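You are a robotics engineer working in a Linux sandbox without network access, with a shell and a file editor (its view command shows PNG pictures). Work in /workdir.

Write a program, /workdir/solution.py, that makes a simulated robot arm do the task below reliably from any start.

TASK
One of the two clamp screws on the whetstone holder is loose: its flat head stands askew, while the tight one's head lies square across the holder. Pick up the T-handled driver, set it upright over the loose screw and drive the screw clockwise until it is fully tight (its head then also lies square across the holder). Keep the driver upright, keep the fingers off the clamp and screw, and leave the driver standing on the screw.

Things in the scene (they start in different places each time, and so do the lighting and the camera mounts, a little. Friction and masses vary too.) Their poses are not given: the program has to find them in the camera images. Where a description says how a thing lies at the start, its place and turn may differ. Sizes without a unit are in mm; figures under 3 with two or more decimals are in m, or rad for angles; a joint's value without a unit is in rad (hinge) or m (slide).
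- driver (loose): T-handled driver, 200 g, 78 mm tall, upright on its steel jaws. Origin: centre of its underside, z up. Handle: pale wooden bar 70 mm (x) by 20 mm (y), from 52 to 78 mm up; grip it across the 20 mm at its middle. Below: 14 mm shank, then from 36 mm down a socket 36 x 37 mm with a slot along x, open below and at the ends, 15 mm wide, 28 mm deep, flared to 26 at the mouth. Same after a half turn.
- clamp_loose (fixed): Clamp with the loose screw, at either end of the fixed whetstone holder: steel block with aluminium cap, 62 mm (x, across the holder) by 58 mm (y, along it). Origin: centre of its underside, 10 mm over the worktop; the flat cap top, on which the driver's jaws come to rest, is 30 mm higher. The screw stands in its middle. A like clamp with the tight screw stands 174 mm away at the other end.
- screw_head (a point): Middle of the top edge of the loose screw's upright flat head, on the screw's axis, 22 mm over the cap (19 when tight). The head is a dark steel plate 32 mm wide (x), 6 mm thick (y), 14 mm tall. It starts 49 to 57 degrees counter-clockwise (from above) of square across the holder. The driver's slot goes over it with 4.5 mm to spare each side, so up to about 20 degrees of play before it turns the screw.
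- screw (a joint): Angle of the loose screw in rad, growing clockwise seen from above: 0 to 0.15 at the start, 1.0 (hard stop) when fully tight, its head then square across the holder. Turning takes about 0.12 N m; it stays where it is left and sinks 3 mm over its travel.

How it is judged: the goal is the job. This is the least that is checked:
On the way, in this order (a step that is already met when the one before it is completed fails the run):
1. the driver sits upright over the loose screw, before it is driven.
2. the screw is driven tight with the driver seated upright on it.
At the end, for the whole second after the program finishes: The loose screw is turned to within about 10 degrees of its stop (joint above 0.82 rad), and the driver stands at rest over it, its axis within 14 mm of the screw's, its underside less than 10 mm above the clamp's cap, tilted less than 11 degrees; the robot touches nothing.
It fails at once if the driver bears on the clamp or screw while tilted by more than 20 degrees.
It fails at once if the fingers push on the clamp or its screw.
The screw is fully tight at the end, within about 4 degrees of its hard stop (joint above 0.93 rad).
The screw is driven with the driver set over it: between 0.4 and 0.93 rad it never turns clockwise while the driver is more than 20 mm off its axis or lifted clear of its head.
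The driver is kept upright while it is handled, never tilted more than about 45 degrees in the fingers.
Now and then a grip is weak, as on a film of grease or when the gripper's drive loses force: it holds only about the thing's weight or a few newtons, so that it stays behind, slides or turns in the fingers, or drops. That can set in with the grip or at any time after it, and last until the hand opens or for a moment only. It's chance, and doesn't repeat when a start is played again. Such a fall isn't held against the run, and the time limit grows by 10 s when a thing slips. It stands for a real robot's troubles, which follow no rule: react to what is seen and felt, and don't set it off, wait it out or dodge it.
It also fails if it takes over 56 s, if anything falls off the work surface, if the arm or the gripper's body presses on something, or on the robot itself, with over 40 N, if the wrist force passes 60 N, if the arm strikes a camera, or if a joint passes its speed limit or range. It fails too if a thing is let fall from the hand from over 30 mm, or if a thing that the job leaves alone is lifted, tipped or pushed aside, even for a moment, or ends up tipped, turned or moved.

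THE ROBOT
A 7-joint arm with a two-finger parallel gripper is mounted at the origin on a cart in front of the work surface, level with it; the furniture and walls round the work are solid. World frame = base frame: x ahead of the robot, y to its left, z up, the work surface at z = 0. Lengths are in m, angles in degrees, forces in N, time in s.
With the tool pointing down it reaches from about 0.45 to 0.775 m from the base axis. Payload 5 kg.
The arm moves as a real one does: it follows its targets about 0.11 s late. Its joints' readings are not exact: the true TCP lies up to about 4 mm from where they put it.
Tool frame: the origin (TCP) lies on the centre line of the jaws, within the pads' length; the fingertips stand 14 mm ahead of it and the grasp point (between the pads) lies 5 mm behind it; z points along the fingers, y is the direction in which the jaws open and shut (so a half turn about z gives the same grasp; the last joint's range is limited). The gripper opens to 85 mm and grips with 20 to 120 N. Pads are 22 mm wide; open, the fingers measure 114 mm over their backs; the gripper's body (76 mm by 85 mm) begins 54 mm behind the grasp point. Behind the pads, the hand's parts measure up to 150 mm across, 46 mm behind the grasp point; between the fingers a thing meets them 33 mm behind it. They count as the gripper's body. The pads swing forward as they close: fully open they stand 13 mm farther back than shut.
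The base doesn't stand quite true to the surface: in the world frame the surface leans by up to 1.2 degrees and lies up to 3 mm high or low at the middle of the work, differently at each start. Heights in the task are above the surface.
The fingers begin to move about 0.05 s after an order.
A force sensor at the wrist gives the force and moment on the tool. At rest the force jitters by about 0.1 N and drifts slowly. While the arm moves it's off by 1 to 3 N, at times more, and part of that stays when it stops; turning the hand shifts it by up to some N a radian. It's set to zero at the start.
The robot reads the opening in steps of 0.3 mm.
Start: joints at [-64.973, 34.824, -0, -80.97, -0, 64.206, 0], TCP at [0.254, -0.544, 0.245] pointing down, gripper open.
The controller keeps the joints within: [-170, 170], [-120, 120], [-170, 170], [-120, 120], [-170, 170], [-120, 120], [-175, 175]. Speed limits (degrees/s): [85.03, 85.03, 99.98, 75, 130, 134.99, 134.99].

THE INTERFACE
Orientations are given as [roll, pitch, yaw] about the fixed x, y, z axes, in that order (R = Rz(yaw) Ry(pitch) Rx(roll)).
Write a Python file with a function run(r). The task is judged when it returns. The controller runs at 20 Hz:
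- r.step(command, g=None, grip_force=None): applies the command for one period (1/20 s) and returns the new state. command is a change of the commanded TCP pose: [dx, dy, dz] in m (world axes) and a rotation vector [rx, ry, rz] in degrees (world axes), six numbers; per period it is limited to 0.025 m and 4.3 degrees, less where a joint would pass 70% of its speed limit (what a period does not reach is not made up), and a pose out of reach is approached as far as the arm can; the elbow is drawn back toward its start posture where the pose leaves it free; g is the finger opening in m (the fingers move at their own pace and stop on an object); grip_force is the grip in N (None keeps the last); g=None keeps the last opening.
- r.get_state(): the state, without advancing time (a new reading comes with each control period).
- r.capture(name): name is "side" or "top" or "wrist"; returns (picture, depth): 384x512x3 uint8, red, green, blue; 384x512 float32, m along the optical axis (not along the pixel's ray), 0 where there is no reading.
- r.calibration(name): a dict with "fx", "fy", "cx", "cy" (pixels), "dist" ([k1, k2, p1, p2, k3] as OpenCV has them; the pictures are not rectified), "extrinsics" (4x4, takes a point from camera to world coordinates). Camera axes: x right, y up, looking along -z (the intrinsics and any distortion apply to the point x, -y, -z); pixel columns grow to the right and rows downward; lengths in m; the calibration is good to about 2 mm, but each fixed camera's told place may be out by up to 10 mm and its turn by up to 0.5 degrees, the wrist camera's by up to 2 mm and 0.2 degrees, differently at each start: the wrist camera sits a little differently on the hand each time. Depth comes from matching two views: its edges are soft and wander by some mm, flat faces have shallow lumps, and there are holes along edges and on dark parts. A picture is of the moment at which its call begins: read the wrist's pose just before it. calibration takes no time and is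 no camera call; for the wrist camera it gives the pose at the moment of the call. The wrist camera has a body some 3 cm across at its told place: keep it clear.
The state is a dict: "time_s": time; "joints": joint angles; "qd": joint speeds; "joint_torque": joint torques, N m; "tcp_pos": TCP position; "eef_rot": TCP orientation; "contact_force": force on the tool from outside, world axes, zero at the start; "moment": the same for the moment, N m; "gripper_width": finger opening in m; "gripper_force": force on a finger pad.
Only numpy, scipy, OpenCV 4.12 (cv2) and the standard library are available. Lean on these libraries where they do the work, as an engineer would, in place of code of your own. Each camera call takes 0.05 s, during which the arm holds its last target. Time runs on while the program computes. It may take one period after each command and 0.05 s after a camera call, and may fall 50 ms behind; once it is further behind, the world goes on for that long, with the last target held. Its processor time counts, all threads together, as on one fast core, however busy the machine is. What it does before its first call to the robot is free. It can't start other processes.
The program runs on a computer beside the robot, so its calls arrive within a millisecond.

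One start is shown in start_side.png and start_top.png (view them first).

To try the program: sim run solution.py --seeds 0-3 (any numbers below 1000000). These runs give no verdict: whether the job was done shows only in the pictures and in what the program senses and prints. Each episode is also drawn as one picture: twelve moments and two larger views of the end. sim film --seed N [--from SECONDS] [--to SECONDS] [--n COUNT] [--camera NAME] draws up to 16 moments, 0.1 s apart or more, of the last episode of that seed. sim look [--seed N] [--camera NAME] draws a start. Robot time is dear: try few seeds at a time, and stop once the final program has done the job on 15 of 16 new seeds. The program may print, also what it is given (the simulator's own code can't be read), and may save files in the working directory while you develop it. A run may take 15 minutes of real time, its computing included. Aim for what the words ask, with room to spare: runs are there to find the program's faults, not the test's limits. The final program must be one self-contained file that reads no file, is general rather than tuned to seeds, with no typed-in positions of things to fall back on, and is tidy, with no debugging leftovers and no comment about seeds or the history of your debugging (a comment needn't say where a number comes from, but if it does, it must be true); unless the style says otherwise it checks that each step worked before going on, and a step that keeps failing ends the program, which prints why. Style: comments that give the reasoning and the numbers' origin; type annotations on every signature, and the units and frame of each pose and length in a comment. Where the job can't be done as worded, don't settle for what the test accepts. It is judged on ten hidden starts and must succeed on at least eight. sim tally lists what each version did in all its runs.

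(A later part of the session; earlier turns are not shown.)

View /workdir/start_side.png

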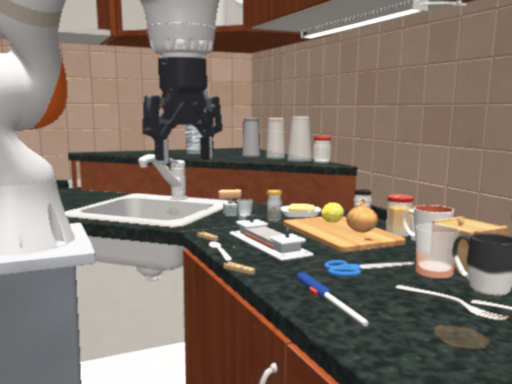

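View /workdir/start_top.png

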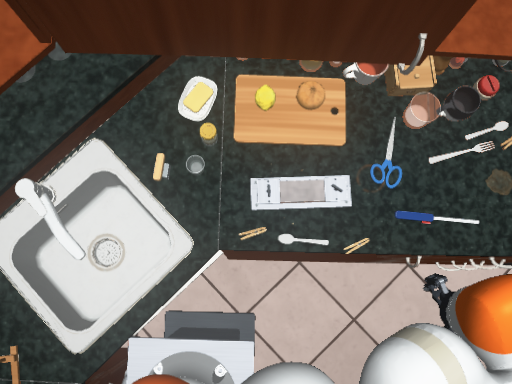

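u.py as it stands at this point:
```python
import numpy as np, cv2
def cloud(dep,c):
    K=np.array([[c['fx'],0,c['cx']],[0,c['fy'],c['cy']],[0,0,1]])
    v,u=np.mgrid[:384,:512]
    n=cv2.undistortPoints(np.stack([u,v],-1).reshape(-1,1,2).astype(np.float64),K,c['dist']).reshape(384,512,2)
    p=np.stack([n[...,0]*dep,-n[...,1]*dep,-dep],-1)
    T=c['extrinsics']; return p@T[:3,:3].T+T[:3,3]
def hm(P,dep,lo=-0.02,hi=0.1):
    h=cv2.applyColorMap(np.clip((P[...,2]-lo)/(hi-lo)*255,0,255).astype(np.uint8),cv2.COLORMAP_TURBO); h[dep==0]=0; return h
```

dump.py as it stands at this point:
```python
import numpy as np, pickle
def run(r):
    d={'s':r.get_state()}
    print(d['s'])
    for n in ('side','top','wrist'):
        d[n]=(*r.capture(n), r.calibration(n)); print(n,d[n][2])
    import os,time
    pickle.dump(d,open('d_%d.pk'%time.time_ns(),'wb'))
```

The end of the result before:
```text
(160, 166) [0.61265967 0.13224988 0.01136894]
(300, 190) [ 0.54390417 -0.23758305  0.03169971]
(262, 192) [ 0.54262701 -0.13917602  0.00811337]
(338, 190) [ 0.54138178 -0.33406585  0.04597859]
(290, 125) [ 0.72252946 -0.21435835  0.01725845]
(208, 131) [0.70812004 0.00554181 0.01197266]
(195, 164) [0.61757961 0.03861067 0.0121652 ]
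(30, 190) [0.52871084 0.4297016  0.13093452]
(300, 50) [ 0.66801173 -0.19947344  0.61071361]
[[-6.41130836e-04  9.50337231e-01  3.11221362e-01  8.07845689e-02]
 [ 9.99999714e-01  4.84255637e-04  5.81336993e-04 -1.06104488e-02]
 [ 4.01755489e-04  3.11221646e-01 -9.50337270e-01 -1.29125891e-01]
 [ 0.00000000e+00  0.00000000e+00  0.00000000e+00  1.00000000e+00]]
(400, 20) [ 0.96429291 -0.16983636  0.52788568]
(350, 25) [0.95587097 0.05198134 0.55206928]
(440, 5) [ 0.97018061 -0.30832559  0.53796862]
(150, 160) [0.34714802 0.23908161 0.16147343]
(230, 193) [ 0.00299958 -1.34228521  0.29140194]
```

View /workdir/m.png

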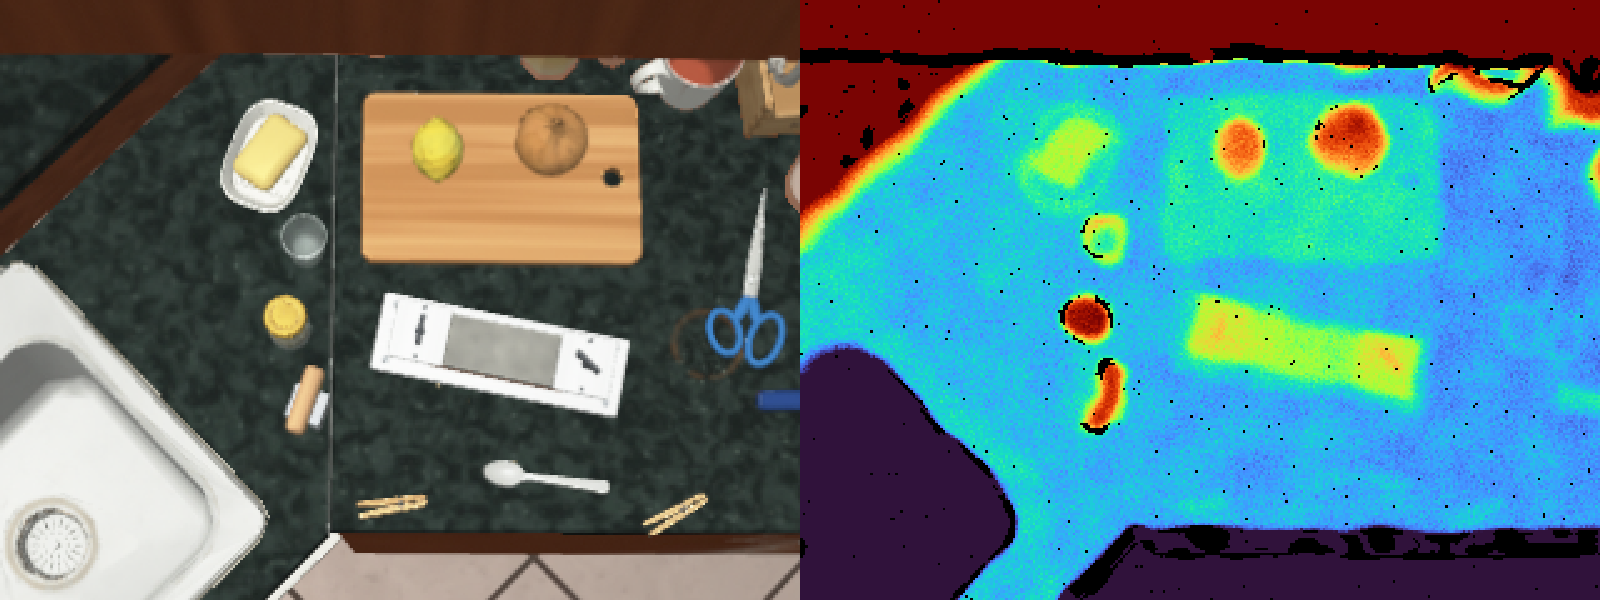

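```bash
cd /workdir; python3 -c "
from u import *
import pickle,glob
d=pickle.load(open(glob.glob('d_*')[0],'rb'))
im,dep,c=d['top'];P=cloud(dep,c)
for u in (60,150,300,400):
  for v in (2,20,40,45,50): print(u,v,P[v,u].round(3))
for uv in [(100,50),(50,100),(60,130),(40,200),(70,245)]: print(uv,P[uv[1],uv[0]].round(3))
hsv=cv2.cvtColor(im,cv2.COLOR_RGB2HSV)
for uv in [(222,200),(213,166),(290,125),(310,95),(245,240),(208,100),(255,175),(300,180)]: print(uv,hsv[uv[1],uv[0]],P[uv[1],uv[0]].round(3))
im,dep,c=d['side'];P=cloud(dep,c)
for uv in [(260,15),(250,5),(280,10),(300,12),(240,20),(130,20)]: print(uv,P[uv[1],uv[0]].round(3))
"
```

```text
60 2 [0.67  0.12  0.762]
60 20 [0.667 0.136 0.719]
60 40 [0.675 0.166 0.642]
60 45 [ 0.324 -0.142  1.369]
60 50 [0.683 0.187 0.59 ]
150 2 [0.67  0.003 0.756]
150 20 [0.669 0.013 0.711]
150 40 [0.666 0.025 0.653]
150 45 [0.667 0.028 0.636]
150 50 [0.665 0.031 0.62 ]
300 2 [ 0.667 -0.189  0.759]
300 20 [ 0.667 -0.193  0.71 ]
300 40 [ 0.667 -0.197  0.647]
300 45 [ 0.668 -0.198  0.628]
300 50 [ 0.668 -0.199  0.611]
400 2 [ 0.667 -0.317  0.76 ]
400 20 [ 0.668 -0.33   0.71 ]
400 40 [ 0.664 -0.344  0.656]
400 45 [ 0.663 -0.347  0.64 ]
400 50 [ 0.663 -0.351  0.624]
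(100, 50) [0.67  0.112 0.613]
(50, 100) [0.749 0.383 0.159]
(60, 130) [0.673 0.354 0.155]
(40, 200) [0.5  0.39 0.16]
(70, 245) [ 0.324 -0.142  1.369]
(222, 200) [ 16 101 230] [ 0.51  -0.04   0.086]
(213, 166) [ 24 145 240] [ 0.594 -0.017  0.095]
(290, 125) [ 15 143 210] [ 0.723 -0.214  0.017]
(310, 95) [ 15 151 203] [ 0.784 -0.263  0.082]
(245, 240) [ 18 107 201] [ 0.416 -0.095  0.015]
(208, 100) [ 26 103 247] [0.785 0.004 0.041]
(255, 175) [ 60   1 249] [ 0.584 -0.121  0.032]
(300, 180) [ 30  14 183] [ 0.568 -0.237  0.042]
(260, 15) [0.661 0.074 0.573]
(250, 5) [0.662 0.147 0.615]
(280, 10) [ 0.666 -0.044  0.565]
(300, 12) [ 0.706 -0.082  0.555]
(240, 20) [ 0.003 -1.342  0.291]
(130, 20) [0.433 0.817 0.674]
```

```bash
cd /workdir; cat > col.py <<'E'
import numpy as np, cv2, pickle, time
from scipy.spatial.transform import Rotation as R
def cloud(dep,c):
    K=np.array([[c['fx'],0,c['cx']],[0,c['fy'],c['cy']],[0,0,1]])
    v,u=np.mgrid[:384,:512]
    n=cv2.undistortPoints(np.stack([u,v],-1).reshape(-1,1,2).astype(np.float64),K,c['dist']).reshape(384,512,2)
    p=np.stack([n[...,0]*dep,-n[...,1]*dep,-dep],-1)
    T=c['extrinsics']; return p@T[:3,:3].T+T[:3,3]
def blobs(m,P):
    n,l=cv2.connectedComponents(m.astype(np.uint8))
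    for i in range(1,n):
        q=P[l==i][:,:2]
        if len(q)<40: continue
        w,v=np.linalg.eigh(np.cov(q.T)); yield q.mean(0),np.degrees(np.arctan2(v[1,1],v[0,1])),np.sqrt(12*w[::-1])
def run(r):
    D={}; log=[]
    def cap(k,n='wrist'):
        s=r.get_state();c=r.calibration(n);D[k]=(*r.capture(n),c,s);return D[k]
    im,dep,c,s=cap('top','top');P=cloud(dep,c);hsv=cv2.cvtColor(im,cv2.COLOR_RGB2HSV)
    m=(dep>0)&(abs(P[...,2])<.03)&(P[...,0]>.4)&(P[...,0]<.8)&(abs(P[...,1])<.5)
    q=P[m][::5];A=np.c_[q[:,:2],np.ones(len(q))];k=np.ones(len(q),bool)
    for t in (.01,.006,.004,.004): pl=np.linalg.lstsq(A[k],q[k,2],rcond=None)[0];k=abs(A@pl-q[:,2])<t
    h=P[...,2]-P[...,:2]@pl[:2]-pl[2];print(pl)
    ok=(dep>0)&(np.hypot(P[...,0],P[...,1])<.8)
    H=min(blobs(ok&(h>.02)&(h<.07)&(hsv[...,1]<60),P),key=lambda b:abs(b[2]-[.235,.062]).sum())
    V=min(blobs(ok&(h>.04)&(h<.1)&(hsv[...,1]>60)&(hsv[...,0]>8)&(hsv[...,0]<22),P),key=lambda b:abs(b[2]-[.07,.02]).sum())
    print(H,V)
    cmd=[s['tcp_pos'].copy(),R.from_euler('xyz',s['eef_rot'],degrees=True)]
    def step(*a,**k):
        s=r.step(*a,**k);log.append(s);return s
    def go(p,yaw,v=.25,g=None):
        Rt=R.from_euler('xyz',[180,0,yaw],degrees=True);rv=(Rt*cmd[1].inv()).as_rotvec(degrees=True);d=np.array(p)-cmd[0]
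        n=int(max(np.linalg.norm(d)/v,np.linalg.norm(rv)/45,.4)*20*1.57)+1
        for f in np.diff((1-np.cos(np.linspace(0,np.pi,n+1)))/2): step(np.r_[d*f,rv*f],g=g)
        cmd[:]=[np.array(p),Rt]
        for i in range(8): s=step(np.zeros(6))
        print('go',round(s['time_s'],2),((s['tcp_pos']-p)*1e3).round(1),s['eef_rot'].round(2),round(yaw,2),s['contact_force'].round(2),s['moment'].round(3),s['gripper_width'],s['gripper_force'])
    ya=(H[1]-90+90)%180-90
    u=lambda a:np.array([np.cos(np.radians(a)),np.sin(np.radians(a))])
    go([*(H[0]-.06*u(ya)),.19],ya);cap('hold')
    for i,sg in enumerate((-1,1)):
        e=H[0]+sg*.087*u(ya+90)
        go([*(e-.081*u(ya+53)),.125],ya+53);cap('head%d'%i)
    go([*cmd[0][:2],.15],ya+53)
    yd=(V[1]+60)%180-60
    go([*(V[0]-.06*u(yd)),.15],yd);cap('drv0')
    go([*(V[0]),.135],yd);cap('drv1')
    pickle.dump((D,log),open('c_%d.pk'%time.time_ns(),'wb'))
E
sim run col.py --seeds 1-2; python3 -c "
from u import *
import pickle,glob
for j,f in enumerate(sorted(glob.glob('c_*'))):
  D,_=pickle.load(open(f,'rb'))
  ks=['hold','head0','head1','drv0','drv1']
  a=[D[k][0][...,::-1] for k in ks];b=[hm(cloud(D[k][1],D[k][2]),D[k][1]) for k in ks]
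  cv2.imwrite(f'm{j}.png',np.vstack([np.hstack(a[:3]),np.hstack(b[:3]),np.hstack(a[3:]+b[4:])]))
"
```

View /workdir/m0.png

View /workdir/m1.png

```text
seed 1: ran (14.65 s)
  peaks (forces smoothed over 0.04 s; joint_speed as a share of its limit): {'wrist_N': 1.41, 'joint_speed': 0.39}
  printed:
    [-0.00583873  0.0055871  -0.00035648]
    (array([ 0.56434669, -0.20317497]), np.float64(88.55577607055626), array([0.23797262, 0.0610862 ])) (array([0.56008654, 0.0428023 ]), np.float64(126.45689641544658), array([0.06551555, 0.02704573]))
    go 3.15 [ 0. -0. -0.] [-180.     -0.     -1.45] -1.44 [0.66 1.78 0.06] [0.011 0.001 0.029] 0.08552599999999999 0.0
    go 5.45 [ 0. -0.  0.] [180.    -0.    51.55] 51.56 [-0.25  3.09  0.1 ] [0.014 0.002 0.046] 0.08552599999999999 0.0
    go 7.0 [-0. -0.  0.] [-180.     -0.     51.56] 51.56 [-0.27  3.    0.09] [0.016 0.004 0.046] 0.08552599999999999 0.0
    go 8.1 [0. 0. 0.] [ 1.800e+02 -1.000e-02  5.156e+01] 51.56 [-0.2   2.96  0.17] [0.019 0.001 0.042] 0.08552599999999999 0.0
    go 12.2 [ 0. -0. -0.] [180.    -0.   -53.54] -53.54 [ 0.33  0.21 -0.2 ] [-0.002 -0.002  0.006] 0.08552599999999999 0.0
    go 13.3 [ 0. -0.  0.] [-1.800e+02 -1.000e-02 -5.354e+01] -53.54 [0.23 0.34 0.16] [-0.001 -0.002  0.009] 0.08552599999999999 0.0
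seed 2: stopped at 11.02 s: the force at the wrist passed 60 N (11.02 s)
  peaks (forces smoothed over 0.04 s; joint_speed as a share of its limit): {'wrist_N': 61.92, 'joint_speed': 0.38}
  printed:
    [0.01148391 0.01809403 0.00717562]
    (array([ 0.54347544, -0.29268617]), np.float64(81.44435288352574), array([0.24050774, 0.06081081])) (array([0.08827854, 0.49319249]), np.float64(93.24987354459003), array([0.06965262, 0.00834758]))
    go 2.7 [ 0.  -0.   0.1] [ 1.80e+02 -1.00e-02 -8.56e+00] -8.56 [-0.09  0.43  0.12] [-0.006  0.001  0.001] 0.08552599999999999 0.0
    go 5.0 [-0.  -0.1  0.1] [180.    -0.    44.43] 44.44 [-0.38  0.92 -0.01] [-0.006 -0.005  0.004] 0.08552599999999999 0.0
    go 6.55 [-0. -0.  0.] [-180.     -0.     44.44] 44.44 [-0.3   0.71 -0.08] [-0.009 -0.003  0.003] 0.08552599999999999 0.0
    go 7.65 [-0. -0.  0.] [ 1.800e+02 -1.000e-02  4.444e+01] 44.44 [-0.59  0.84 -0.11] [-0.01  -0.008  0.004] 0.08552599999999999 0.0
seed 1 drawn, picture: /workdir/pics/film_3_1.png
seed 2 drawn, picture: /workdir/pics/film_3_2.png
2 run
```

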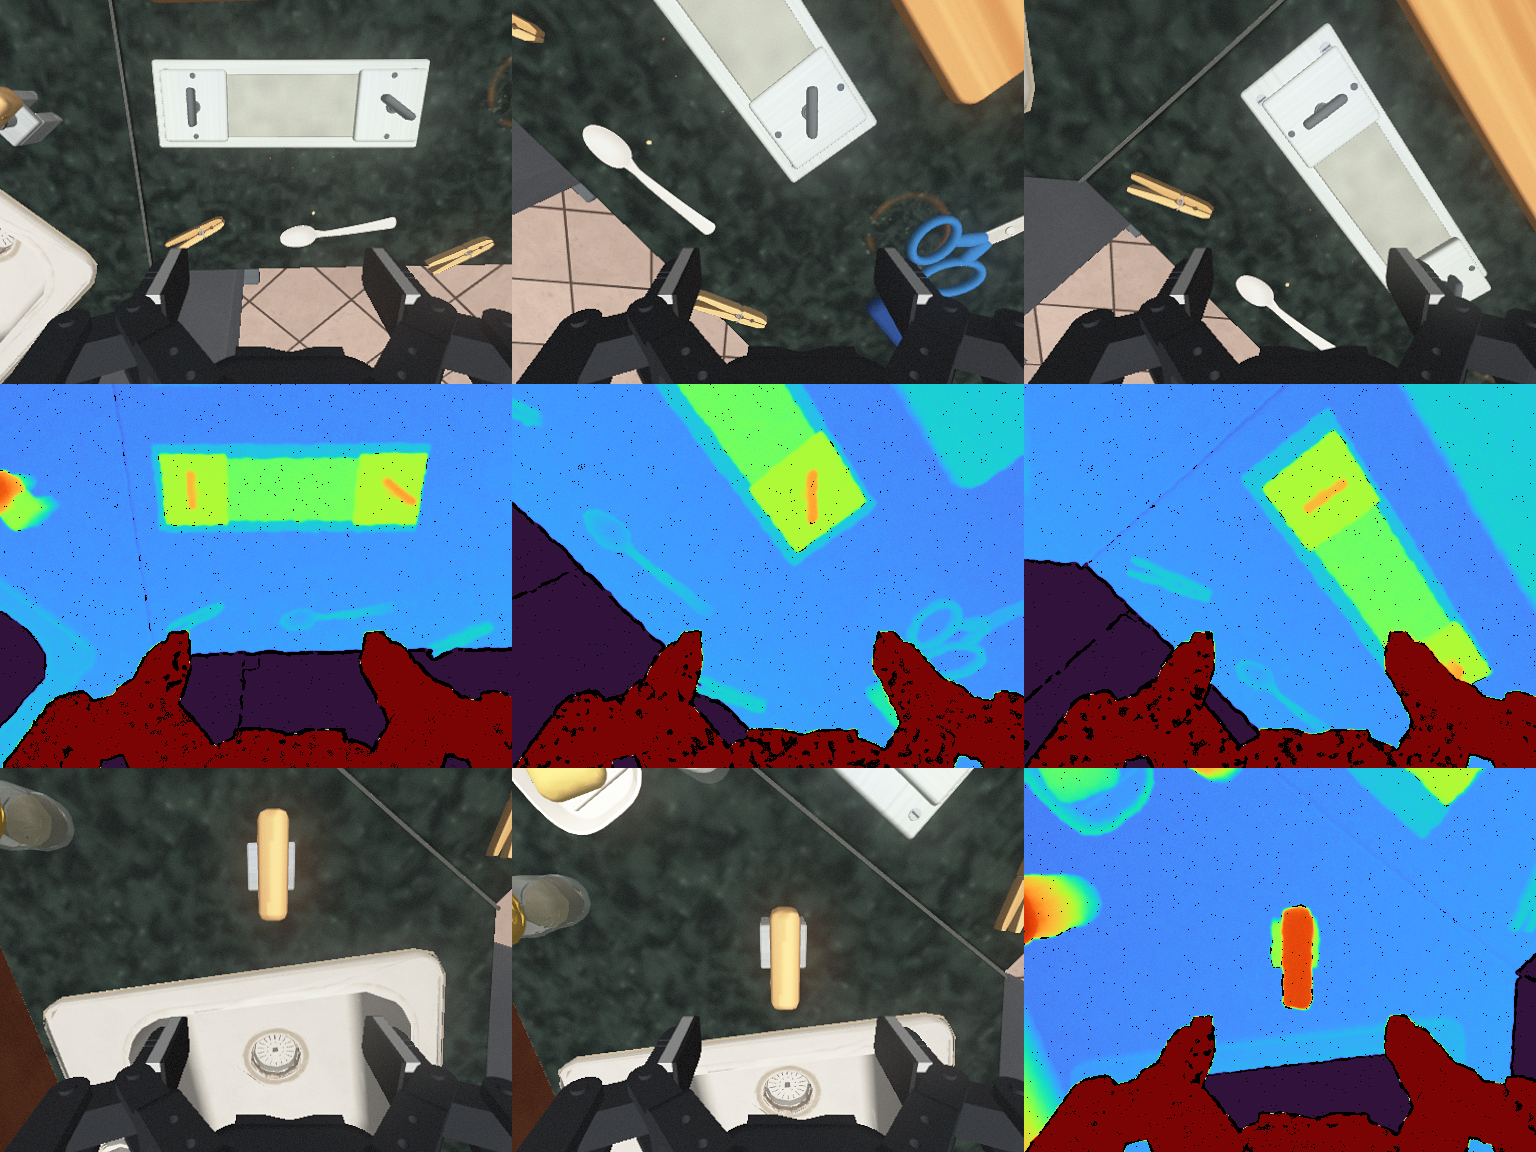

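```text
The path /workdir/m1.png does not exist. Please provide a valid path.
```

```bash
cd /workdir; cat > dump.py <<'E'
import pickle,time
def run(r):
    pickle.dump((*r.capture('top'), r.calibration('top')),open('t_%d.pk'%time.time_ns(),'wb'))
E
sim run dump.py --seeds 2-13 | grep -c ran; python3 -c "
from u import *
import pickle,glob
o=[]
for f in sorted(glob.glob('t_*')):
  im,dep,c=pickle.load(open(f,'rb'));P=cloud(dep,c)
  o.append(np.hstack([im[80:260,130:400,::-1],hm(P,dep)[80:260,130:400]]))
cv2.imwrite('m.png',np.vstack([np.hstack(o[i:i+3]) for i in range(0,12,3)]))
D,log=pickle.load(open(glob.glob('c_*')[0],'rb'))
o=[]
for k,(x,y) in (('head0',(300,110)),('head1',(300,110)),('drv0',(272,96)),('drv1',(272,190))):
  im,dep,c,s=D[k];P=cloud(dep,c);sl=np.s_[y-64:y+64,x-64:x+64]
  o.append(np.vstack([im[sl][...,::-1],hm(P,dep,.03,.09)[sl]]))
cv2.imwrite('m0.png',cv2.resize(np.hstack(o),None,fx=3,fy=3,interpolation=0))
from scipy.spatial.transform import Rotation as R
for k in D:
  s=D[k][3];T=np.eye(4);T[:3,:3]=R.from_euler('xyz',s['eef_rot'],degrees=True).as_matrix();T[:3,3]=s['tcp_pos']
  print(k,(np.linalg.inv(T)@D[k][2]['extrinsics'])[:3,3])
print(np.array([np.r_[s['contact_force'],s['moment']] for s in log[100:150]]).round(3))
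"
```

View /workdir/m.png

View /workdir/m0.png

```text
12
top [-0.33423258 -0.25190889 -1.11583611]
hold [ 0.08079297 -0.01061901 -0.12917501]
head0 [ 0.08080644 -0.01062291 -0.12915279]
head1 [ 0.08080648 -0.0106072  -0.12915397]
drv0 [ 0.08078937 -0.01061258 -0.12917648]
drv1 [ 0.08079084 -0.01059789 -0.12912012]
[[-2.010e-01  2.806e+00  1.720e-01  1.300e-02  1.000e-03  4.900e-02]
 [-2.400e-01  3.101e+00  1.260e-01  1.400e-02 -2.000e-03  4.300e-02]
 [-2.790e-01  3.118e+00 -1.900e-02  1.600e-02 -2.000e-03  4.600e-02]
 [-1.820e-01  3.078e+00  1.710e-01  1.500e-02 -3.000e-03  5.000e-02]
 [-2.070e-01  3.124e+00  9.100e-02  1.800e-02 -2.000e-03  4.200e-02]
 [-2.440e-01  3.065e+00  1.760e-01  1.600e-02  0.000e+00  4.900e-02]
 [-2.530e-01  3.088e+00  9.900e-02  1.400e-02  2.000e-03  4.600e-02]
 [-1.800e-01  2.831e+00  2.030e-01  3.000e-03 -4.000e-03  4.900e-02]
 [-2.930e-01  2.381e+00  3.900e-02 -3.800e-02 -6.000e-03  4.600e-02]
 [-1.740e-01  1.837e+00 -3.510e-01 -5.400e-02  1.200e-02  4.100e-02]
 [-5.640e-01  1.365e+00 -3.480e-01 -6.300e-02  3.000e-03  4.100e-02]
 [-2.370e-01  2.640e+00 -2.880e-01 -6.100e-02 -2.000e-03  4.600e-02]
 [-9.700e-02  1.696e+00 -1.980e-01 -5.500e-02  8.000e-03  4.400e-02]
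 [-3.450e-01  1.847e+00 -1.060e-01 -5.200e-02 -0.000e+00  4.100e-02]
 [-9.070e-01  2.339e+00 -2.320e-01 -4.000e-02  4.000e-03  4.300e-02]
 [-1.122e+00  2.211e+00 -4.360e-01 -2.500e-02  6.000e-03  4.400e-02]
 [-1.157e+00  1.278e+00  5.450e-01 -2.100e-02 -2.000e-03  3.700e-02]
 [ 2.040e-01  1.574e+00  9.450e-01 -1.300e-02 -1.000e-03  3.600e-02]
 [-4.300e-01  3.087e+00  2.630e-01  2.000e-03  4.000e-03  4.200e-02]
 [ 2.560e-01  3.337e+00 -1.410e-01  2.000e-02 -7.000e-03  4.100e-02]
 [-6.490e-01  3.959e+00  4.000e-01  2.900e-02 -2.000e-03  4.300e-02]
 [-1.540e-01  4.276e+00  8.680e-01  3.200e-02  8.000e-03  3.900e-02]
 [ 2.300e-01  3.471e+00 -5.280e-01  5.200e-02 -1.000e-03  4.700e-02]
 [-7.640e-01  3.823e+00 -4.430e-01  6.300e-02 -3.000e-03  3.100e-02]
 [-4.800e-02  5.070e+00  4.990e-01  7.400e-02 -6.000e-03  3.800e-02]
 [ 2.930e-01  4.056e+00 -5.160e-01  7.400e-02 -7.000e-03  4.400e-02]
 [ 5.600e-02  3.781e+00 -4.890e-01  8.600e-02 -2.000e-03  3.700e-02]
 [-3.940e-01  5.098e+00  5.350e-01  9.000e-02 -6.000e-03  4.200e-02]
 [-2.930e-01  4.587e+00 -2.980e-01  9.700e-02 -6.000e-03  4.100e-02]
 [-1.000e-01  3.851e+00  1.240e-01  8.000e-02 -1.400e-02  4.200e-02]
 [-5.940e-01  3.161e+00  1.450e-01  5.400e-02  4.000e-03  4.000e-02]
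 [-1.660e-01  3.209e+00  1.300e-01  2.900e-02 -4.000e-03  4.600e-02]
 [-3.150e-01  3.078e+00 -1.530e-01  2.100e-02 -3.000e-03  4.100e-02]
 [-2.360e-01  3.007e+00  9.700e-02  1.400e-02 -0.000e+00  4.200e-02]
 [-2.910e-01  2.963e+00  5.900e-02  1.600e-02 -2.000e-03  4.000e-02]
 [-2.230e-01  3.024e+00 -1.500e-02  1.400e-02 -4.000e-03  4.100e-02]
 [-2.670e-01  2.997e+00  9.300e-02  1.600e-02  4.000e-03  4.600e-02]
 [-2.520e-01  2.959e+00 -3.900e-02  1.300e-02 -4.000e-03  3.900e-02]
 [-2.740e-01  3.187e+00 -2.160e-01  1.600e-02  2.000e-03  4.000e-02]
 [-4.920e-01  3.063e+00 -6.200e-01  1.600e-02 -4.000e-03  4.300e-02]
 [-3.120e-01  2.843e+00 -6.180e-01  1.700e-02  4.000e-03  4.100e-02]
 [-3.550e-01  2.453e+00 -7.640e-01  1.700e-02 -2.000e-03  3.600e-02]
 [-8.910e-01  2.706e+00 -1.350e-01  8.000e-03 -2.000e-03  4.100e-02]
 [-3.550e-01  2.533e+00 -1.770e-01  1.900e-02  1.000e-03  4.100e-02]
 [-3.300e-02  3.034e+00  5.110e-01  1.500e-02 -2.000e-03  4.800e-02]
 [-2.530e-01  2.739e+00  5.560e-01  1.100e-02 -1.000e-03  4.900e-02]
 [-5.430e-01  2.587e+00  2.690e-01  1.300e-02  2.000e-03  4.500e-02]
 [-2.730e-01  2.992e+00  2.510e-01  1.600e-02 -3.000e-03  3.600e-02]
 [-3.370e-01  2.598e+00  5.320e-01  9.000e-03 -1.000e-03  5.300e-02]
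 [-2.850e-01  2.716e+00  7.310e-01  1.700e-02 -2.000e-03  4.100e-02]]
```

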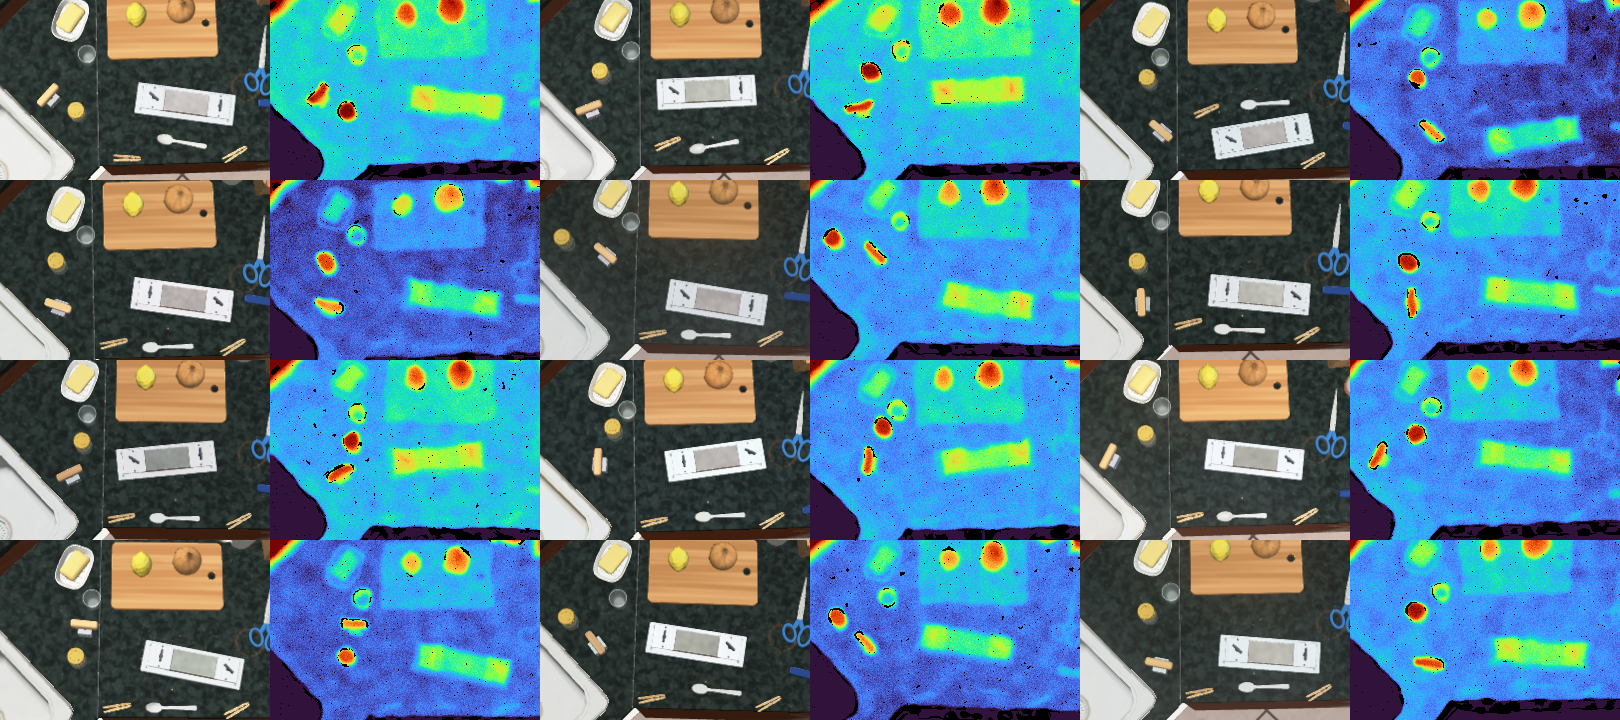

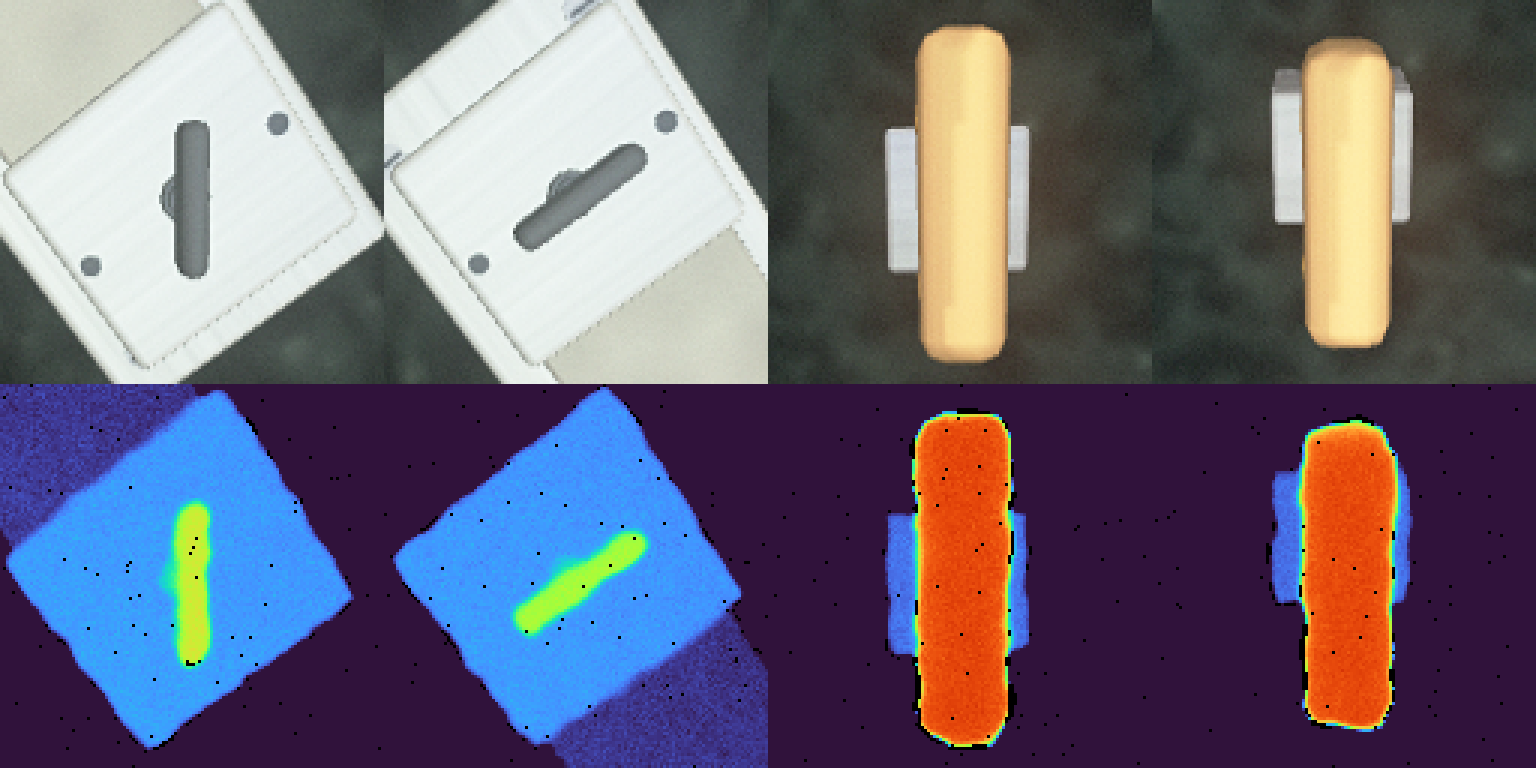

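```bash
cd /workdir; cat > solution.py <<'E'
"""Tighten the loose clamp screw of the whetstone holder with the T-handled driver.

Plan: the top camera finds holder and driver roughly; the wrist camera measures them from
straight above; the driver is gripped, carried, lowered over the head by feel and turned until
the wrist feels the hard stop. Outlines come from the colour picture (sharp), heights from depth.

Unless a comment says otherwise, lengths are in m, angles in degrees, and places are in the
WORKTOP frame: the base frame tilted and lifted so that the worktop is z = 0. A yaw is the
direction of an x axis (tool, handle, screw head), counter-clockwise from above.
"""
from __future__ import annotations

from dataclasses import dataclass
from typing import Any, Callable, Iterator

import cv2
import numpy as np
from scipy.spatial.transform import Rotation

Array = np.ndarray

# Sizes from the task description (m).
HANDLE_SIZE = np.array([0.070, 0.020])
HANDLE_TOP = 0.078                      # over the driver's underside
HANDLE_MIDDLE = 0.065
HEAD_SIZE = np.array([0.032, 0.006])
HEAD_TOP = 0.022                        # over the cap
HEAD_MIDDLE = 0.015
CAP_TOP = 0.040                         # over the worktop
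SCREW_SPACING = 0.174
CLAMPS_SIZE = np.array([0.232, 0.062])  # both clamps and the stone between them
REACH = (0.42, 0.775)                   # from the base axis; the inner limit is given as "about 0.45"

# The 32 x 6 mm head jams in the 15 mm slot where 32 sin a + 6 cos a = 15, at a = 17 degrees.
PLAY = 17.0

# TCP height over the driver's underside: the pads then cover the whole handle (52 to 78 mm) and
# the fingertips, 14 mm lower, stay 7 mm over the socket.
GRIP_HEIGHT = 0.057
OPENING = 0.044       # 12 mm to spare each side of the handle, yet narrow among the clutter
GRIP_FORCE = 80.0     # N; on 22 mm pads that resists some 1.7 N m, far above STOP_TORQUE
STOP_TORQUE = 0.45    # N m; nearly four times what turning takes
LOOK_HEIGHT = 0.135   # TCP height for close looks: fingertips pass over the 0.1 m tall jar
PERIOD = 0.05         # s
TRIES = 5


class Failure(Exception):
    """A step cannot be done: the program ends."""


class Retry(Exception):
    """A step went wrong in a way that a fresh grip can mend."""


# ---------------------------------------------------------------------------- geometry

def unit(yaw: float) -> Array:
    """Horizontal unit vector (x, y) for a yaw in degrees."""
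    return np.array([np.cos(np.radians(yaw)), np.sin(np.radians(yaw))])


def nearest_half_turn(yaw: float, to: float) -> float:
    """The yaw, give or take half turns, that lies nearest another (degrees)."""
    return to + (yaw - to + 90.0) % 180.0 - 90.0


def pointing_down(yaw: float) -> Rotation:
    """Tool orientation with the fingers square to the worktop (yaw in degrees)."""
    return Rotation.from_euler("xyz", [180.0, 0.0, yaw], degrees=True)


def transform(matrix: Array, points: Array) -> Array:
    """Apply a 4x4 rigid transform to points (..., 3)."""
    return points @ matrix[:3, :3].T + matrix[:3, 3]


@dataclass
class Bar:
    """An oblong thing seen from above."""
    xy: Array    # centre, m, worktop frame
    z: float     # height of its top, m, worktop frame
    yaw: float   # long axis, degrees, worktop frame
    size: Array  # length and width, m


@dataclass
class Screw:
    """The loose screw."""
    xy: Array      # axis, m, worktop frame
    cap: float     # height of the clamp's cap, m, worktop frame
    yaw: float     # the head now, degrees, worktop frame
    square: float  # the head when tight, degrees, worktop frame


# ---------------------------------------------------------------------------- the robot

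@dataclass
class View:
    """One picture with its geometry, all in one frame (m)."""
    rgb: Array     # 384 x 512 x 3
    valid: Array   # where depth has a reading
    points: Array  # the point seen at each pixel
    rays: Array    # the direction of each pixel
    eye: Array     # the camera's place


class Robot:
    """The arm and cameras, spoken to in the worktop frame."""

    def __init__(self, r: Any) -> None:
        self.r = r
        self.state = r.get_state()
        self.frame = np.eye(4)  # worktop frame -> base frame
        self.rays: dict[str, Array] = {}
        self.rebase()

    def rebase(self) -> None:
        """Take the arm's present pose as its target (true when it stands free and at rest)."""
        self.target_pos = self.state["tcp_pos"].copy()                                  # m, base frame
        self.target_rot = Rotation.from_euler("xyz", self.state["eef_rot"], degrees=True)  # base frame

    def tool(self) -> Array:
        """Measured tool pose: 4x4, tool frame -> worktop frame, m."""
        pose = np.eye(4)
        pose[:3, :3] = Rotation.from_euler("xyz", self.state["eef_rot"], degrees=True).as_matrix()
        pose[:3, 3] = self.state["tcp_pos"]
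        return np.linalg.inv(self.frame) @ pose

    def pos(self) -> Array:
        """Measured TCP position, m, worktop frame."""
        return self.tool()[:3, 3]

    def yaw(self) -> float:
        """Measured tool yaw, degrees, worktop frame."""
        tool = self.tool()
        return float(np.degrees(np.arctan2(tool[1, 0], tool[0, 0])))

    def target(self) -> tuple[Array, float]:
        """Commanded TCP position (m) and yaw (degrees), worktop frame."""
        x_axis = self.frame[:3, :3].T @ self.target_rot.apply([1.0, 0.0, 0.0])
        return (transform(np.linalg.inv(self.frame), self.target_pos),
                float(np.degrees(np.arctan2(x_axis[1], x_axis[0]))))

    def wrench(self) -> Array:
        """Force (N) and moment (N m) on the tool; base axes, within 1.2 degrees of the worktop's."""
        return np.r_[self.state["contact_force"], self.state["moment"]]

    def command(self, pos: Array, yaw: float) -> None:
        """Aim for one period at a TCP position (m) and yaw (degrees), worktop frame."""
        new_pos = transform(self.frame, pos)
        new_rot = Rotation.from_matrix(self.frame[:3, :3]) * pointing_down(yaw)
        turn = (new_rot * self.target_rot.inv()).as_rotvec(degrees=True)
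        self.state = self.r.step(np.r_[new_pos - self.target_pos, turn])
        self.target_pos, self.target_rot = new_pos, new_rot

    def wait(self, seconds: float) -> Array:
        """Hold the target; returns the mean wrench (N, N m) over that time."""
        readings = []
        for _ in range(round(seconds / PERIOD)):
            self.state = self.r.step(np.zeros(6))
            readings.append(self.wrench())
        return np.mean(readings, axis=0)

    def glide(self, pos: Array, yaw: float, speed: float = 0.25,
              watch: Callable[[], None] | None = None) -> None:
        """Send the target along a straight line to pos (m, worktop frame) and yaw (degrees).

        The mean speed is in m/s. Yaws are kept within -70..140, where the last joint is in range,
        so they are interpolated without wrapping. watch is called every period and may raise.
        """
        start, start_yaw = self.target()
        seconds = max(np.linalg.norm(pos - start) / speed, abs(yaw - start_yaw) / 50.0, 0.35)
        before = self.wrench()
        for phase in np.linspace(0.0, np.pi, int(seconds / PERIOD) + 2)[1:]:
            share = (1.0 - np.cos(phase)) / 2.0
            self.command(start + share * (pos - start), start_yaw + share * (yaw - start_yaw))
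            # In free motion the reading is off by a few N only.
            if np.linalg.norm((self.wrench() - before)[:3]) > 20.0:
                self.command(self.pos(), self.yaw())
                raise Failure("the hand ran into something")
            if watch:
                watch()

    def move(self, pos: Array, yaw: float, speed: float = 0.25) -> None:
        """Glide (m, degrees, m/s; worktop frame), come to rest and check that the arm is there."""
        for _ in range(3):
            self.glide(pos, yaw, speed)
            self.wait(0.3)
            if np.linalg.norm(self.pos() - pos) < 0.002 and abs(self.yaw() - yaw) < 1.0:
                return
            self.wait(0.3)
            self.rebase()  # the controller drops what a period does not reach
        raise Failure(f"the arm does not reach {pos.round(3)}")

    def fingers(self, opening: float, force: float | None = None) -> None:
        """Order an opening (m) and a grip (N), and wait until the fingers stand still."""
        widths = []
        for _ in range(40):
            self.state = self.r.step(np.zeros(6), g=opening, grip_force=force)
            widths.append(self.state["gripper_width"])
            if len(widths) > 5 and np.ptp(widths[-4:]) < 0.0005:
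                return

    def look(self, camera: str, in_tool_frame: bool = False) -> View:
        """Take a picture; its geometry is in the worktop frame, or in the tool frame."""
        self.state = self.r.get_state()
        cal = self.r.calibration(camera)
        pose = np.linalg.inv(self.frame) @ cal["extrinsics"]
        if in_tool_frame:
            pose = np.linalg.inv(self.tool()) @ pose
        rgb, depth = self.r.capture(camera)
        if camera not in self.rays:
            matrix = np.array([[cal["fx"], 0, cal["cx"]], [0, cal["fy"], cal["cy"]], [0, 0, 1]])
            pixels = np.indices(depth.shape)[::-1].reshape(2, -1).T.astype(np.float64)
            xy = cv2.undistortPoints(pixels[:, None], matrix, np.asarray(cal["dist"])).reshape(*depth.shape, 2)
            self.rays[camera] = np.dstack([xy[..., 0], -xy[..., 1], -np.ones(depth.shape)])
        rays = self.rays[camera] @ pose[:3, :3].T
        return View(rgb, depth > 0, pose[:3, 3] + rays * depth[..., None], rays, pose[:3, 3])

    def look_down_on(self, xy: Array, yaw: float, height: float = LOOK_HEIGHT) -> View:
        """Wrist picture from straight above xy (m), at a tool yaw (degrees) and TCP height (m).

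        From there an error in a thing's height does not shift its outline.
        """
        self.state = self.r.get_state()
        eye = np.linalg.inv(self.frame @ self.tool()) @ self.r.calibration("wrist")["extrinsics"][:, 3]
        offset = pointing_down(yaw).apply(eye[:3])[:2]
        self.move(np.r_[xy - offset, height], yaw)
        return self.look("wrist")

    def level(self, view: View) -> None:
        """Fit the worktop in a view (worktop frame) and correct the frame to it."""
        points = view.points[view.valid][::11]
        points = points[within_reach(points) & (points[:, 0] > 0) & (np.abs(points[:, 2]) < 0.03)]
        if len(points) < 500:
            raise Failure("the worktop is not in view")
        terms = np.c_[points[:, :2], np.ones(len(points))]
        plane = np.array([0.0, 0.0, np.median(points[:, 2])])
        for band in (0.012, 0.008, 0.005, 0.003, 0.003):  # m; narrowing sheds the clutter
            near = np.abs(terms @ plane - points[:, 2]) < band
            plane = np.linalg.lstsq(terms[near], points[near, 2], rcond=None)[0]
        correction = np.eye(4)
        correction[:3, :3] = Rotation.from_rotvec([plane[1], -plane[0], 0.0]).as_matrix()
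        correction[2, 3] = plane[2]
        self.frame = self.frame @ correction


# ---------------------------------------------------------------------------- seeing

def within_reach(points: Array) -> Array:
    """Which points (m, worktop frame) the hand can come down on."""
    radius = np.linalg.norm(points[..., :2], axis=-1)
    return (radius > REACH[0]) & (radius < REACH[1])


def patches(mask: Array, least: int) -> Iterator[Array]:
    """The connected parts of a mask that have at least so many pixels."""
    count, labels, stats, _ = cv2.connectedComponentsWithStats(mask.astype(np.uint8))
    for label in range(1, count):
        if stats[label, cv2.CC_STAT_AREA] >= least:
            yield labels == label


def outline(view: View, patch: Array, z: float) -> Array:
    """A patch's outline (n x 2, m) cast along the pixels' rays onto the plane at z (m), view's frame."""
    contours, _ = cv2.findContours(patch.astype(np.uint8), cv2.RETR_EXTERNAL, cv2.CHAIN_APPROX_NONE)
    column, row = max(contours, key=len)[:, 0].T
    rays = view.rays[row, column]
    return view.eye[:2] + rays[:, :2] * ((z - view.eye[2]) / rays[:, 2:])


def fit_bar(edge: Array, top: float) -> Bar:
    """The rectangle with the same moments as an outline (m, worktop frame); top is its height (m)."""
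    m = cv2.moments((edge * 1000.0).astype(np.float32)[:, None])
    area = max(m["m00"], 1e-9)
    spread, axes = np.linalg.eigh(np.array([[m["mu20"], m["mu11"]], [m["mu11"], m["mu02"]]]) / area)
    return Bar(np.array([m["m10"], m["m01"]]) / area / 1000.0, top,
               float(np.degrees(np.arctan2(axes[1, 1], axes[0, 1]))),
               np.sqrt(12.0 * np.abs(spread[::-1])) / 1000.0)


def wooden(view: View) -> Array:
    """Bright pixels much redder than blue: wood, but neither steel nor the dark worktop."""
    red, blue = view.rgb[..., 0].astype(np.float32), view.rgb[..., 2]
    return (red > 95) & (blue < 0.8 * red)


def find_holder(view: View) -> Bar:
    """The two clamps and the stone: a colourless block of known size, 20 to 70 mm high."""
    height = view.points[..., 2]
    grey = cv2.cvtColor(view.rgb, cv2.COLOR_RGB2HSV)[..., 1] < 70
    bars = [fit_bar(outline(view, patch, CAP_TOP), CAP_TOP)
            for patch in patches(view.valid & grey & (height > 0.02) & (height < 0.07), 500)]
    bars = [b for b in bars if within_reach(b.xy) and np.all(np.abs(b.size - CLAMPS_SIZE) < 0.035)]
    if not bars:
        raise Failure("the whetstone holder is not in view")
    return min(bars, key=lambda b: np.abs(b.size - CLAMPS_SIZE).sum())


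def find_handle(view: View, slack: float) -> Bar | None:
    """The handle of a standing driver: a raised wooden bar within slack (m) of the right size."""
    height = view.points[..., 2]
    bars = []
    # Depth holes are let in, lest they break the outline; the soft depth edges are left to the colour.
    raised = cv2.dilate((view.valid & (height > 0.045) & (height < 0.14)).astype(np.uint8), np.ones((7, 7)))
    for patch in patches(wooden(view) & (raised > 0), 80):
        if (patch & view.valid).sum() > 40:
            top = float(np.percentile(height[patch & view.valid], 70))
            # The handle's edges are rounded, so its outline lies some 5 mm under its top.
            bars.append(fit_bar(outline(view, patch, top - 0.005), top))
    bars = [b for b in bars if within_reach(b.xy) and b.z > 0.055 and b.size[0] > 1.8 * b.size[1]
            and np.all(np.abs(b.size - HANDLE_SIZE) < slack)]
    return min(bars, key=lambda b: np.abs(b.size - HANDLE_SIZE).sum(), default=None)


def find_head(view: View, near: Array) -> tuple[Bar, float]:
    """The screw head within 25 mm of near (m), and the height of its cap (m); worktop frame."""
    height = view.points[..., 2]
    grey = cv2.cvtColor(view.rgb, cv2.COLOR_RGB2GRAY)
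    around = view.valid & (np.linalg.norm(view.points[..., :2] - near, axis=-1) < 0.04)
    on_cap = around & (np.abs(height - CAP_TOP) < 0.006)
    on_head = around & (np.abs(height - CAP_TOP - HEAD_TOP) < 0.009)
    if on_cap.sum() > 200 and on_head.sum() > 20:
        cap = float(np.median(height[on_cap]))
        dark = grey < (np.median(grey[on_cap]) + np.median(grey[on_head])) / 2.0
        beside_head = cv2.dilate(on_head.astype(np.uint8), np.ones((9, 9))) > 0
        for patch in patches(dark & beside_head, 40):
            bar = fit_bar(outline(view, patch, cap + HEAD_MIDDLE), cap + HEAD_TOP)
            if np.linalg.norm(bar.xy - near) < 0.025 and np.all(np.abs(bar.size - HEAD_SIZE) < 0.01):
                return bar, cap
    raise Failure("no screw head is seen on the clamp")


def find_screw(robot: Robot, holder: Bar) -> Screw:
    """Tell the loose screw from the tight one, then measure it from close above."""
    across = nearest_half_turn(holder.yaw + 90.0, 0.0)
    robot.level(robot.look_down_on(holder.xy + 0.03 * unit(across), across, 0.17))
    view = robot.look("wrist")
    heads = [find_head(view, holder.xy + side * SCREW_SPACING / 2 * unit(across + 90.0))[0] for side in (-1, 1)]
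    span = heads[1].xy - heads[0].xy
    if abs(np.linalg.norm(span) - SCREW_SPACING) > 0.008:
        raise Failure("the two screw heads are not 174 mm apart")
    square = float(np.degrees(np.arctan2(span[1], span[0]))) - 90.0
    skews = [nearest_half_turn(head.yaw - square, 30.0) for head in heads]
    if not (abs(min(skews)) < 15.0 and 30.0 < max(skews) < 75.0):
        raise Failure(f"not one loose and one tight screw: the heads stand at {np.round(skews)} degrees")
    loose = heads[int(np.argmax(skews))]
    # The hand is turned as it will be when seating, so that the camera mount's error stays the same.
    head, cap = find_head(robot.look_down_on(loose.xy, square + max(skews)), loose.xy)
    return Screw(head.xy, cap, nearest_half_turn(head.yaw, square + max(skews)), square)


def measure_driver(robot: Robot, near: Array, yaw: float, height: float) -> Bar:
    """The handle near a place (m) from a TCP height (m), with the hand turned to grip it; worktop frame."""
    for _ in range(3):
        handle = find_handle(robot.look_down_on(near, yaw, height), 0.012)
        if handle is None:
            break
        handle.yaw = nearest_half_turn(handle.yaw, yaw)
        if np.linalg.norm(handle.xy - near) < 0.02 and abs(handle.yaw - yaw) < 15.0:
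            return handle
        near, yaw = handle.xy, nearest_half_turn(handle.yaw, 35.0)
    raise Failure("the driver is not seen standing upright")


@dataclass
class Hold:
    """How the driver hangs in the fingers."""
    end: float    # x of the handle's end on the camera's side, m, tool frame
    side: float   # y of the handle's centre line, m, tool frame
    top: float    # z of the handle's top on the tool's axis, m, tool frame (z points down)
    tilt: float   # about the tool's y axis, degrees; positive when the camera's end hangs low


def see_hold(robot: Robot) -> Hold | None:
    """Measure the half of the handle that sticks out toward the wrist camera; None if it is gone."""
    view = robot.look("wrist", in_tool_frame=True)
    x, y, z = np.moveaxis(view.points, -1, 0)
    wood = wooden(view)
    ridge = wood & view.valid & (np.abs(y) < 0.005) & (x > -0.015) & (x < 0.026) & (np.abs(z + 0.01) < 0.03)
    if ridge.sum() < 150:
        return None
    slope, top = np.polyfit(x[ridge], z[ridge], 1)
    patch = max(patches(wood, 100), key=lambda p: (p & ridge).sum())
    edge = outline(view, patch, top + 0.005)
    flank = edge[(edge[:, 0] > 0.013) & (edge[:, 0] < 0.022), 1]
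    if len(flank) < 6:
        return None
    return Hold(float(edge[:, 0].max()), float(flank.min() + flank.max()) / 2, float(top),
                float(np.degrees(np.arctan(slope))))


# ---------------------------------------------------------------------------- the job

def grip(robot: Robot, handle: Bar) -> Hold:
    """Close the fingers on the middle of the handle."""
    robot.move(np.r_[handle.xy, robot.target()[0][2]], handle.yaw)
    robot.move(np.r_[handle.xy, handle.z - HANDLE_TOP + GRIP_HEIGHT], handle.yaw, 0.1)
    robot.fingers(0.0, GRIP_FORCE)
    hold = see_hold(robot)
    print("grip", hold, robot.state["gripper_width"], robot.state["gripper_force"], robot.wrench().round(2))
    if hold is None or abs(robot.state["gripper_width"] - HANDLE_SIZE[1]) > 0.003:
        raise Retry("the fingers did not close on the handle")
    return hold


def carry_height(scene: View, start: Array, end: Array, screw: Screw) -> float:
    """Height (m) for the driver's underside that clears all between two places (m); worktop frame."""
    points = scene.points[scene.valid]
    way = end - start
    share = np.clip((points[:, :2] - start) @ way / (way @ way), 0.0, 1.0)
    aside = np.linalg.norm(points[:, :2] - start - share[:, None] * way, axis=1)
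    under = (aside < 0.045) & (points[:, 2] < 0.2) & (np.linalg.norm(points[:, :2] - start, axis=1) > 0.045)
    tallest = np.sort(points[under, 2])[-8:].min(initial=0.2) if under.any() else 0.0
    return float(max(tallest + 0.015, screw.cap + HEAD_TOP + 0.01))


def lower(robot: Robot, floor: float) -> float:
    """Lower the hand until the driver touches, due at TCP height floor (m); returns the height reached."""
    pos, yaw = robot.target()
    free = robot.wait(0.2)
    while pos[2] > floor - 0.006:
        pos[2] -= (0.03 if pos[2] > floor + 0.004 else 0.008) * PERIOD
        robot.command(pos, yaw)
        if (robot.wrench() - free)[2] > 4.0:
            break
    pos[2] = robot.pos()[2]
    robot.command(pos + [0.0, 0.0, 0.0005], yaw)
    return float(pos[2])


def drive(robot: Robot, screw: Screw) -> None:
    """Turn clockwise until the hard stop is felt."""
    robot.wait(0.2)
    free = robot.wait(0.2)
    pos, yaw = robot.target()
    due = screw.square - PLAY
    while yaw > due - 15.0:
        load = robot.wrench() - free
        if load[5] > STOP_TORQUE:
            break
        yaw -= (25.0 if yaw > due + 8.0 else 6.0) * PERIOD
        pos[:2] += np.clip(2e-5 * load[:2], -0.0002, 0.0002)
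        robot.command(pos, yaw)
    print("stop", robot.yaw() - screw.square, load.round(2), ((pos[:2] - screw.xy) * 1000).round(1))
    robot.glide(pos, yaw + 8.0)
    robot.wait(0.2)


def run(r: Any) -> None:
    """Do the job, or print why it could not be done."""
    robot = Robot(r)
    robot.level(robot.look("top"))
    scene = robot.look("top")
    holder, handle = find_holder(scene), find_handle(scene, 0.02)
    print(holder, handle)
    r.step(np.zeros(6), g=OPENING)
    screw = find_screw(robot, holder)
    print(screw)
    handle = measure_driver(robot, handle.xy, nearest_half_turn(handle.yaw, 35.0), LOOK_HEIGHT)
    print(handle)
    hold = grip(robot, handle)
    pos, yaw = robot.target()
    z = carry_height(scene, handle.xy, screw.xy, screw) + GRIP_HEIGHT
    robot.move(pos + [0, 0, 0.01], yaw)
    print(z, see_hold(robot))
    robot.move(np.r_[pos[:2], z], yaw)
    robot.move(np.r_[screw.xy, z], screw.yaw)
    print(see_hold(robot))
    robot.move(np.r_[screw.xy, screw.cap + HEAD_TOP + 0.006 + GRIP_HEIGHT], screw.yaw)
    print("seat", lower(robot, screw.cap + GRIP_HEIGHT) - screw.cap - GRIP_HEIGHT)
    print(see_hold(robot))
    drive(robot, screw)
    print(see_hold(robot))
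    robot.fingers(OPENING)
    pos, yaw = robot.target()
    robot.move(pos + [0, 0, 0.07], yaw, 0.1)
    print(find_handle(robot.look("wrist"), 0.012))
E
cat > wrap.txt <<'E'

_run = run
def run(r):
    import pickle, time, traceback
    L=[];C=[]
    class P:
        def step(s,*a,**k):
            st=r.step(*a,**k);L.append(st);return st
        def get_state(s): return r.get_state()
        def calibration(s,n): return r.calibration(n)
        def capture(s,n):
            st=r.get_state();c=r.calibration(n);o=r.capture(n);C.append((n,*o,c,st));return o
    try: _run(P())
    except Exception: print(traceback.format_exc())
    finally:
        if L: print('log',id_:=time.time_ns()%10**12//10**8, 't',L[-1]['time_s']); pickle.dump((L,C),open('logs/%d.pk'%id_,'wb'))
E
mkdir -p logs
cat > off.py <<'E'
import pickle,glob,numpy as np,solution as S
st=pickle.load(open(glob.glob('d_*')[0],'rb'))['s']
for f in sorted(glob.glob('t_*')):
    im,dep,c=pickle.load(open(f,'rb'))
    class R:
        get_state=lambda s:st
        calibration=lambda s,n:c
        capture=lambda s,n:(im,dep)
    rb=S.Robot(R());rb.level(rb.look('top'));v=rb.look('top')
    h=S.find_holder(v);d=S.find_handle(v,.02)
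    print(h.xy.round(3),h.size.round(3),'|',d and (d.xy.round(3),round(d.z,3),d.size.round(3)))
E
python3 off.py
```

```text
[ 0.543 -0.291] [0.239 0.059] | (array([0.568, 0.066]), 0.073, array([0.066, 0.02 ]))
[ 0.57  -0.249] [0.233 0.058] | (array([0.525, 0.057]), 0.071, array([0.066, 0.019]))
[ 0.464 -0.284] [0.24  0.059] | (array([ 0.479, -0.021]), 0.072, array([0.067, 0.018]))
[ 0.518 -0.287] [0.234 0.059] | (array([0.506, 0.031]), 0.073, array([0.068, 0.018]))
[ 0.491 -0.282] [0.232 0.061] | (array([0.605, 0.015]), 0.07, array([0.068, 0.018]))
[ 0.507 -0.299] [0.234 0.06 ] | (array([0.483, 0.002]), 0.073, array([0.067, 0.018]))
[ 0.567 -0.225] [0.238 0.058] | (array([0.521, 0.026]), 0.072, array([0.065, 0.019]))
[ 0.565 -0.282] [0.238 0.058] | (array([0.556, 0.024]), 0.074, array([0.068, 0.018]))
[ 0.554 -0.287] [0.243 0.057] | (array([0.563, 0.097]), 0.07, array([0.069, 0.021]))
[ 0.504 -0.306] [0.235 0.059] | (array([ 0.597, -0.025]), 0.072, array([0.068, 0.021]))
[ 0.553 -0.216] [0.24  0.059] | (array([0.542, 0.047]), 0.072, array([0.068, 0.018]))
[ 0.516 -0.287] [0.232 0.059] | (array([ 0.49 , -0.004]), 0.074, array([0.068, 0.018]))
```

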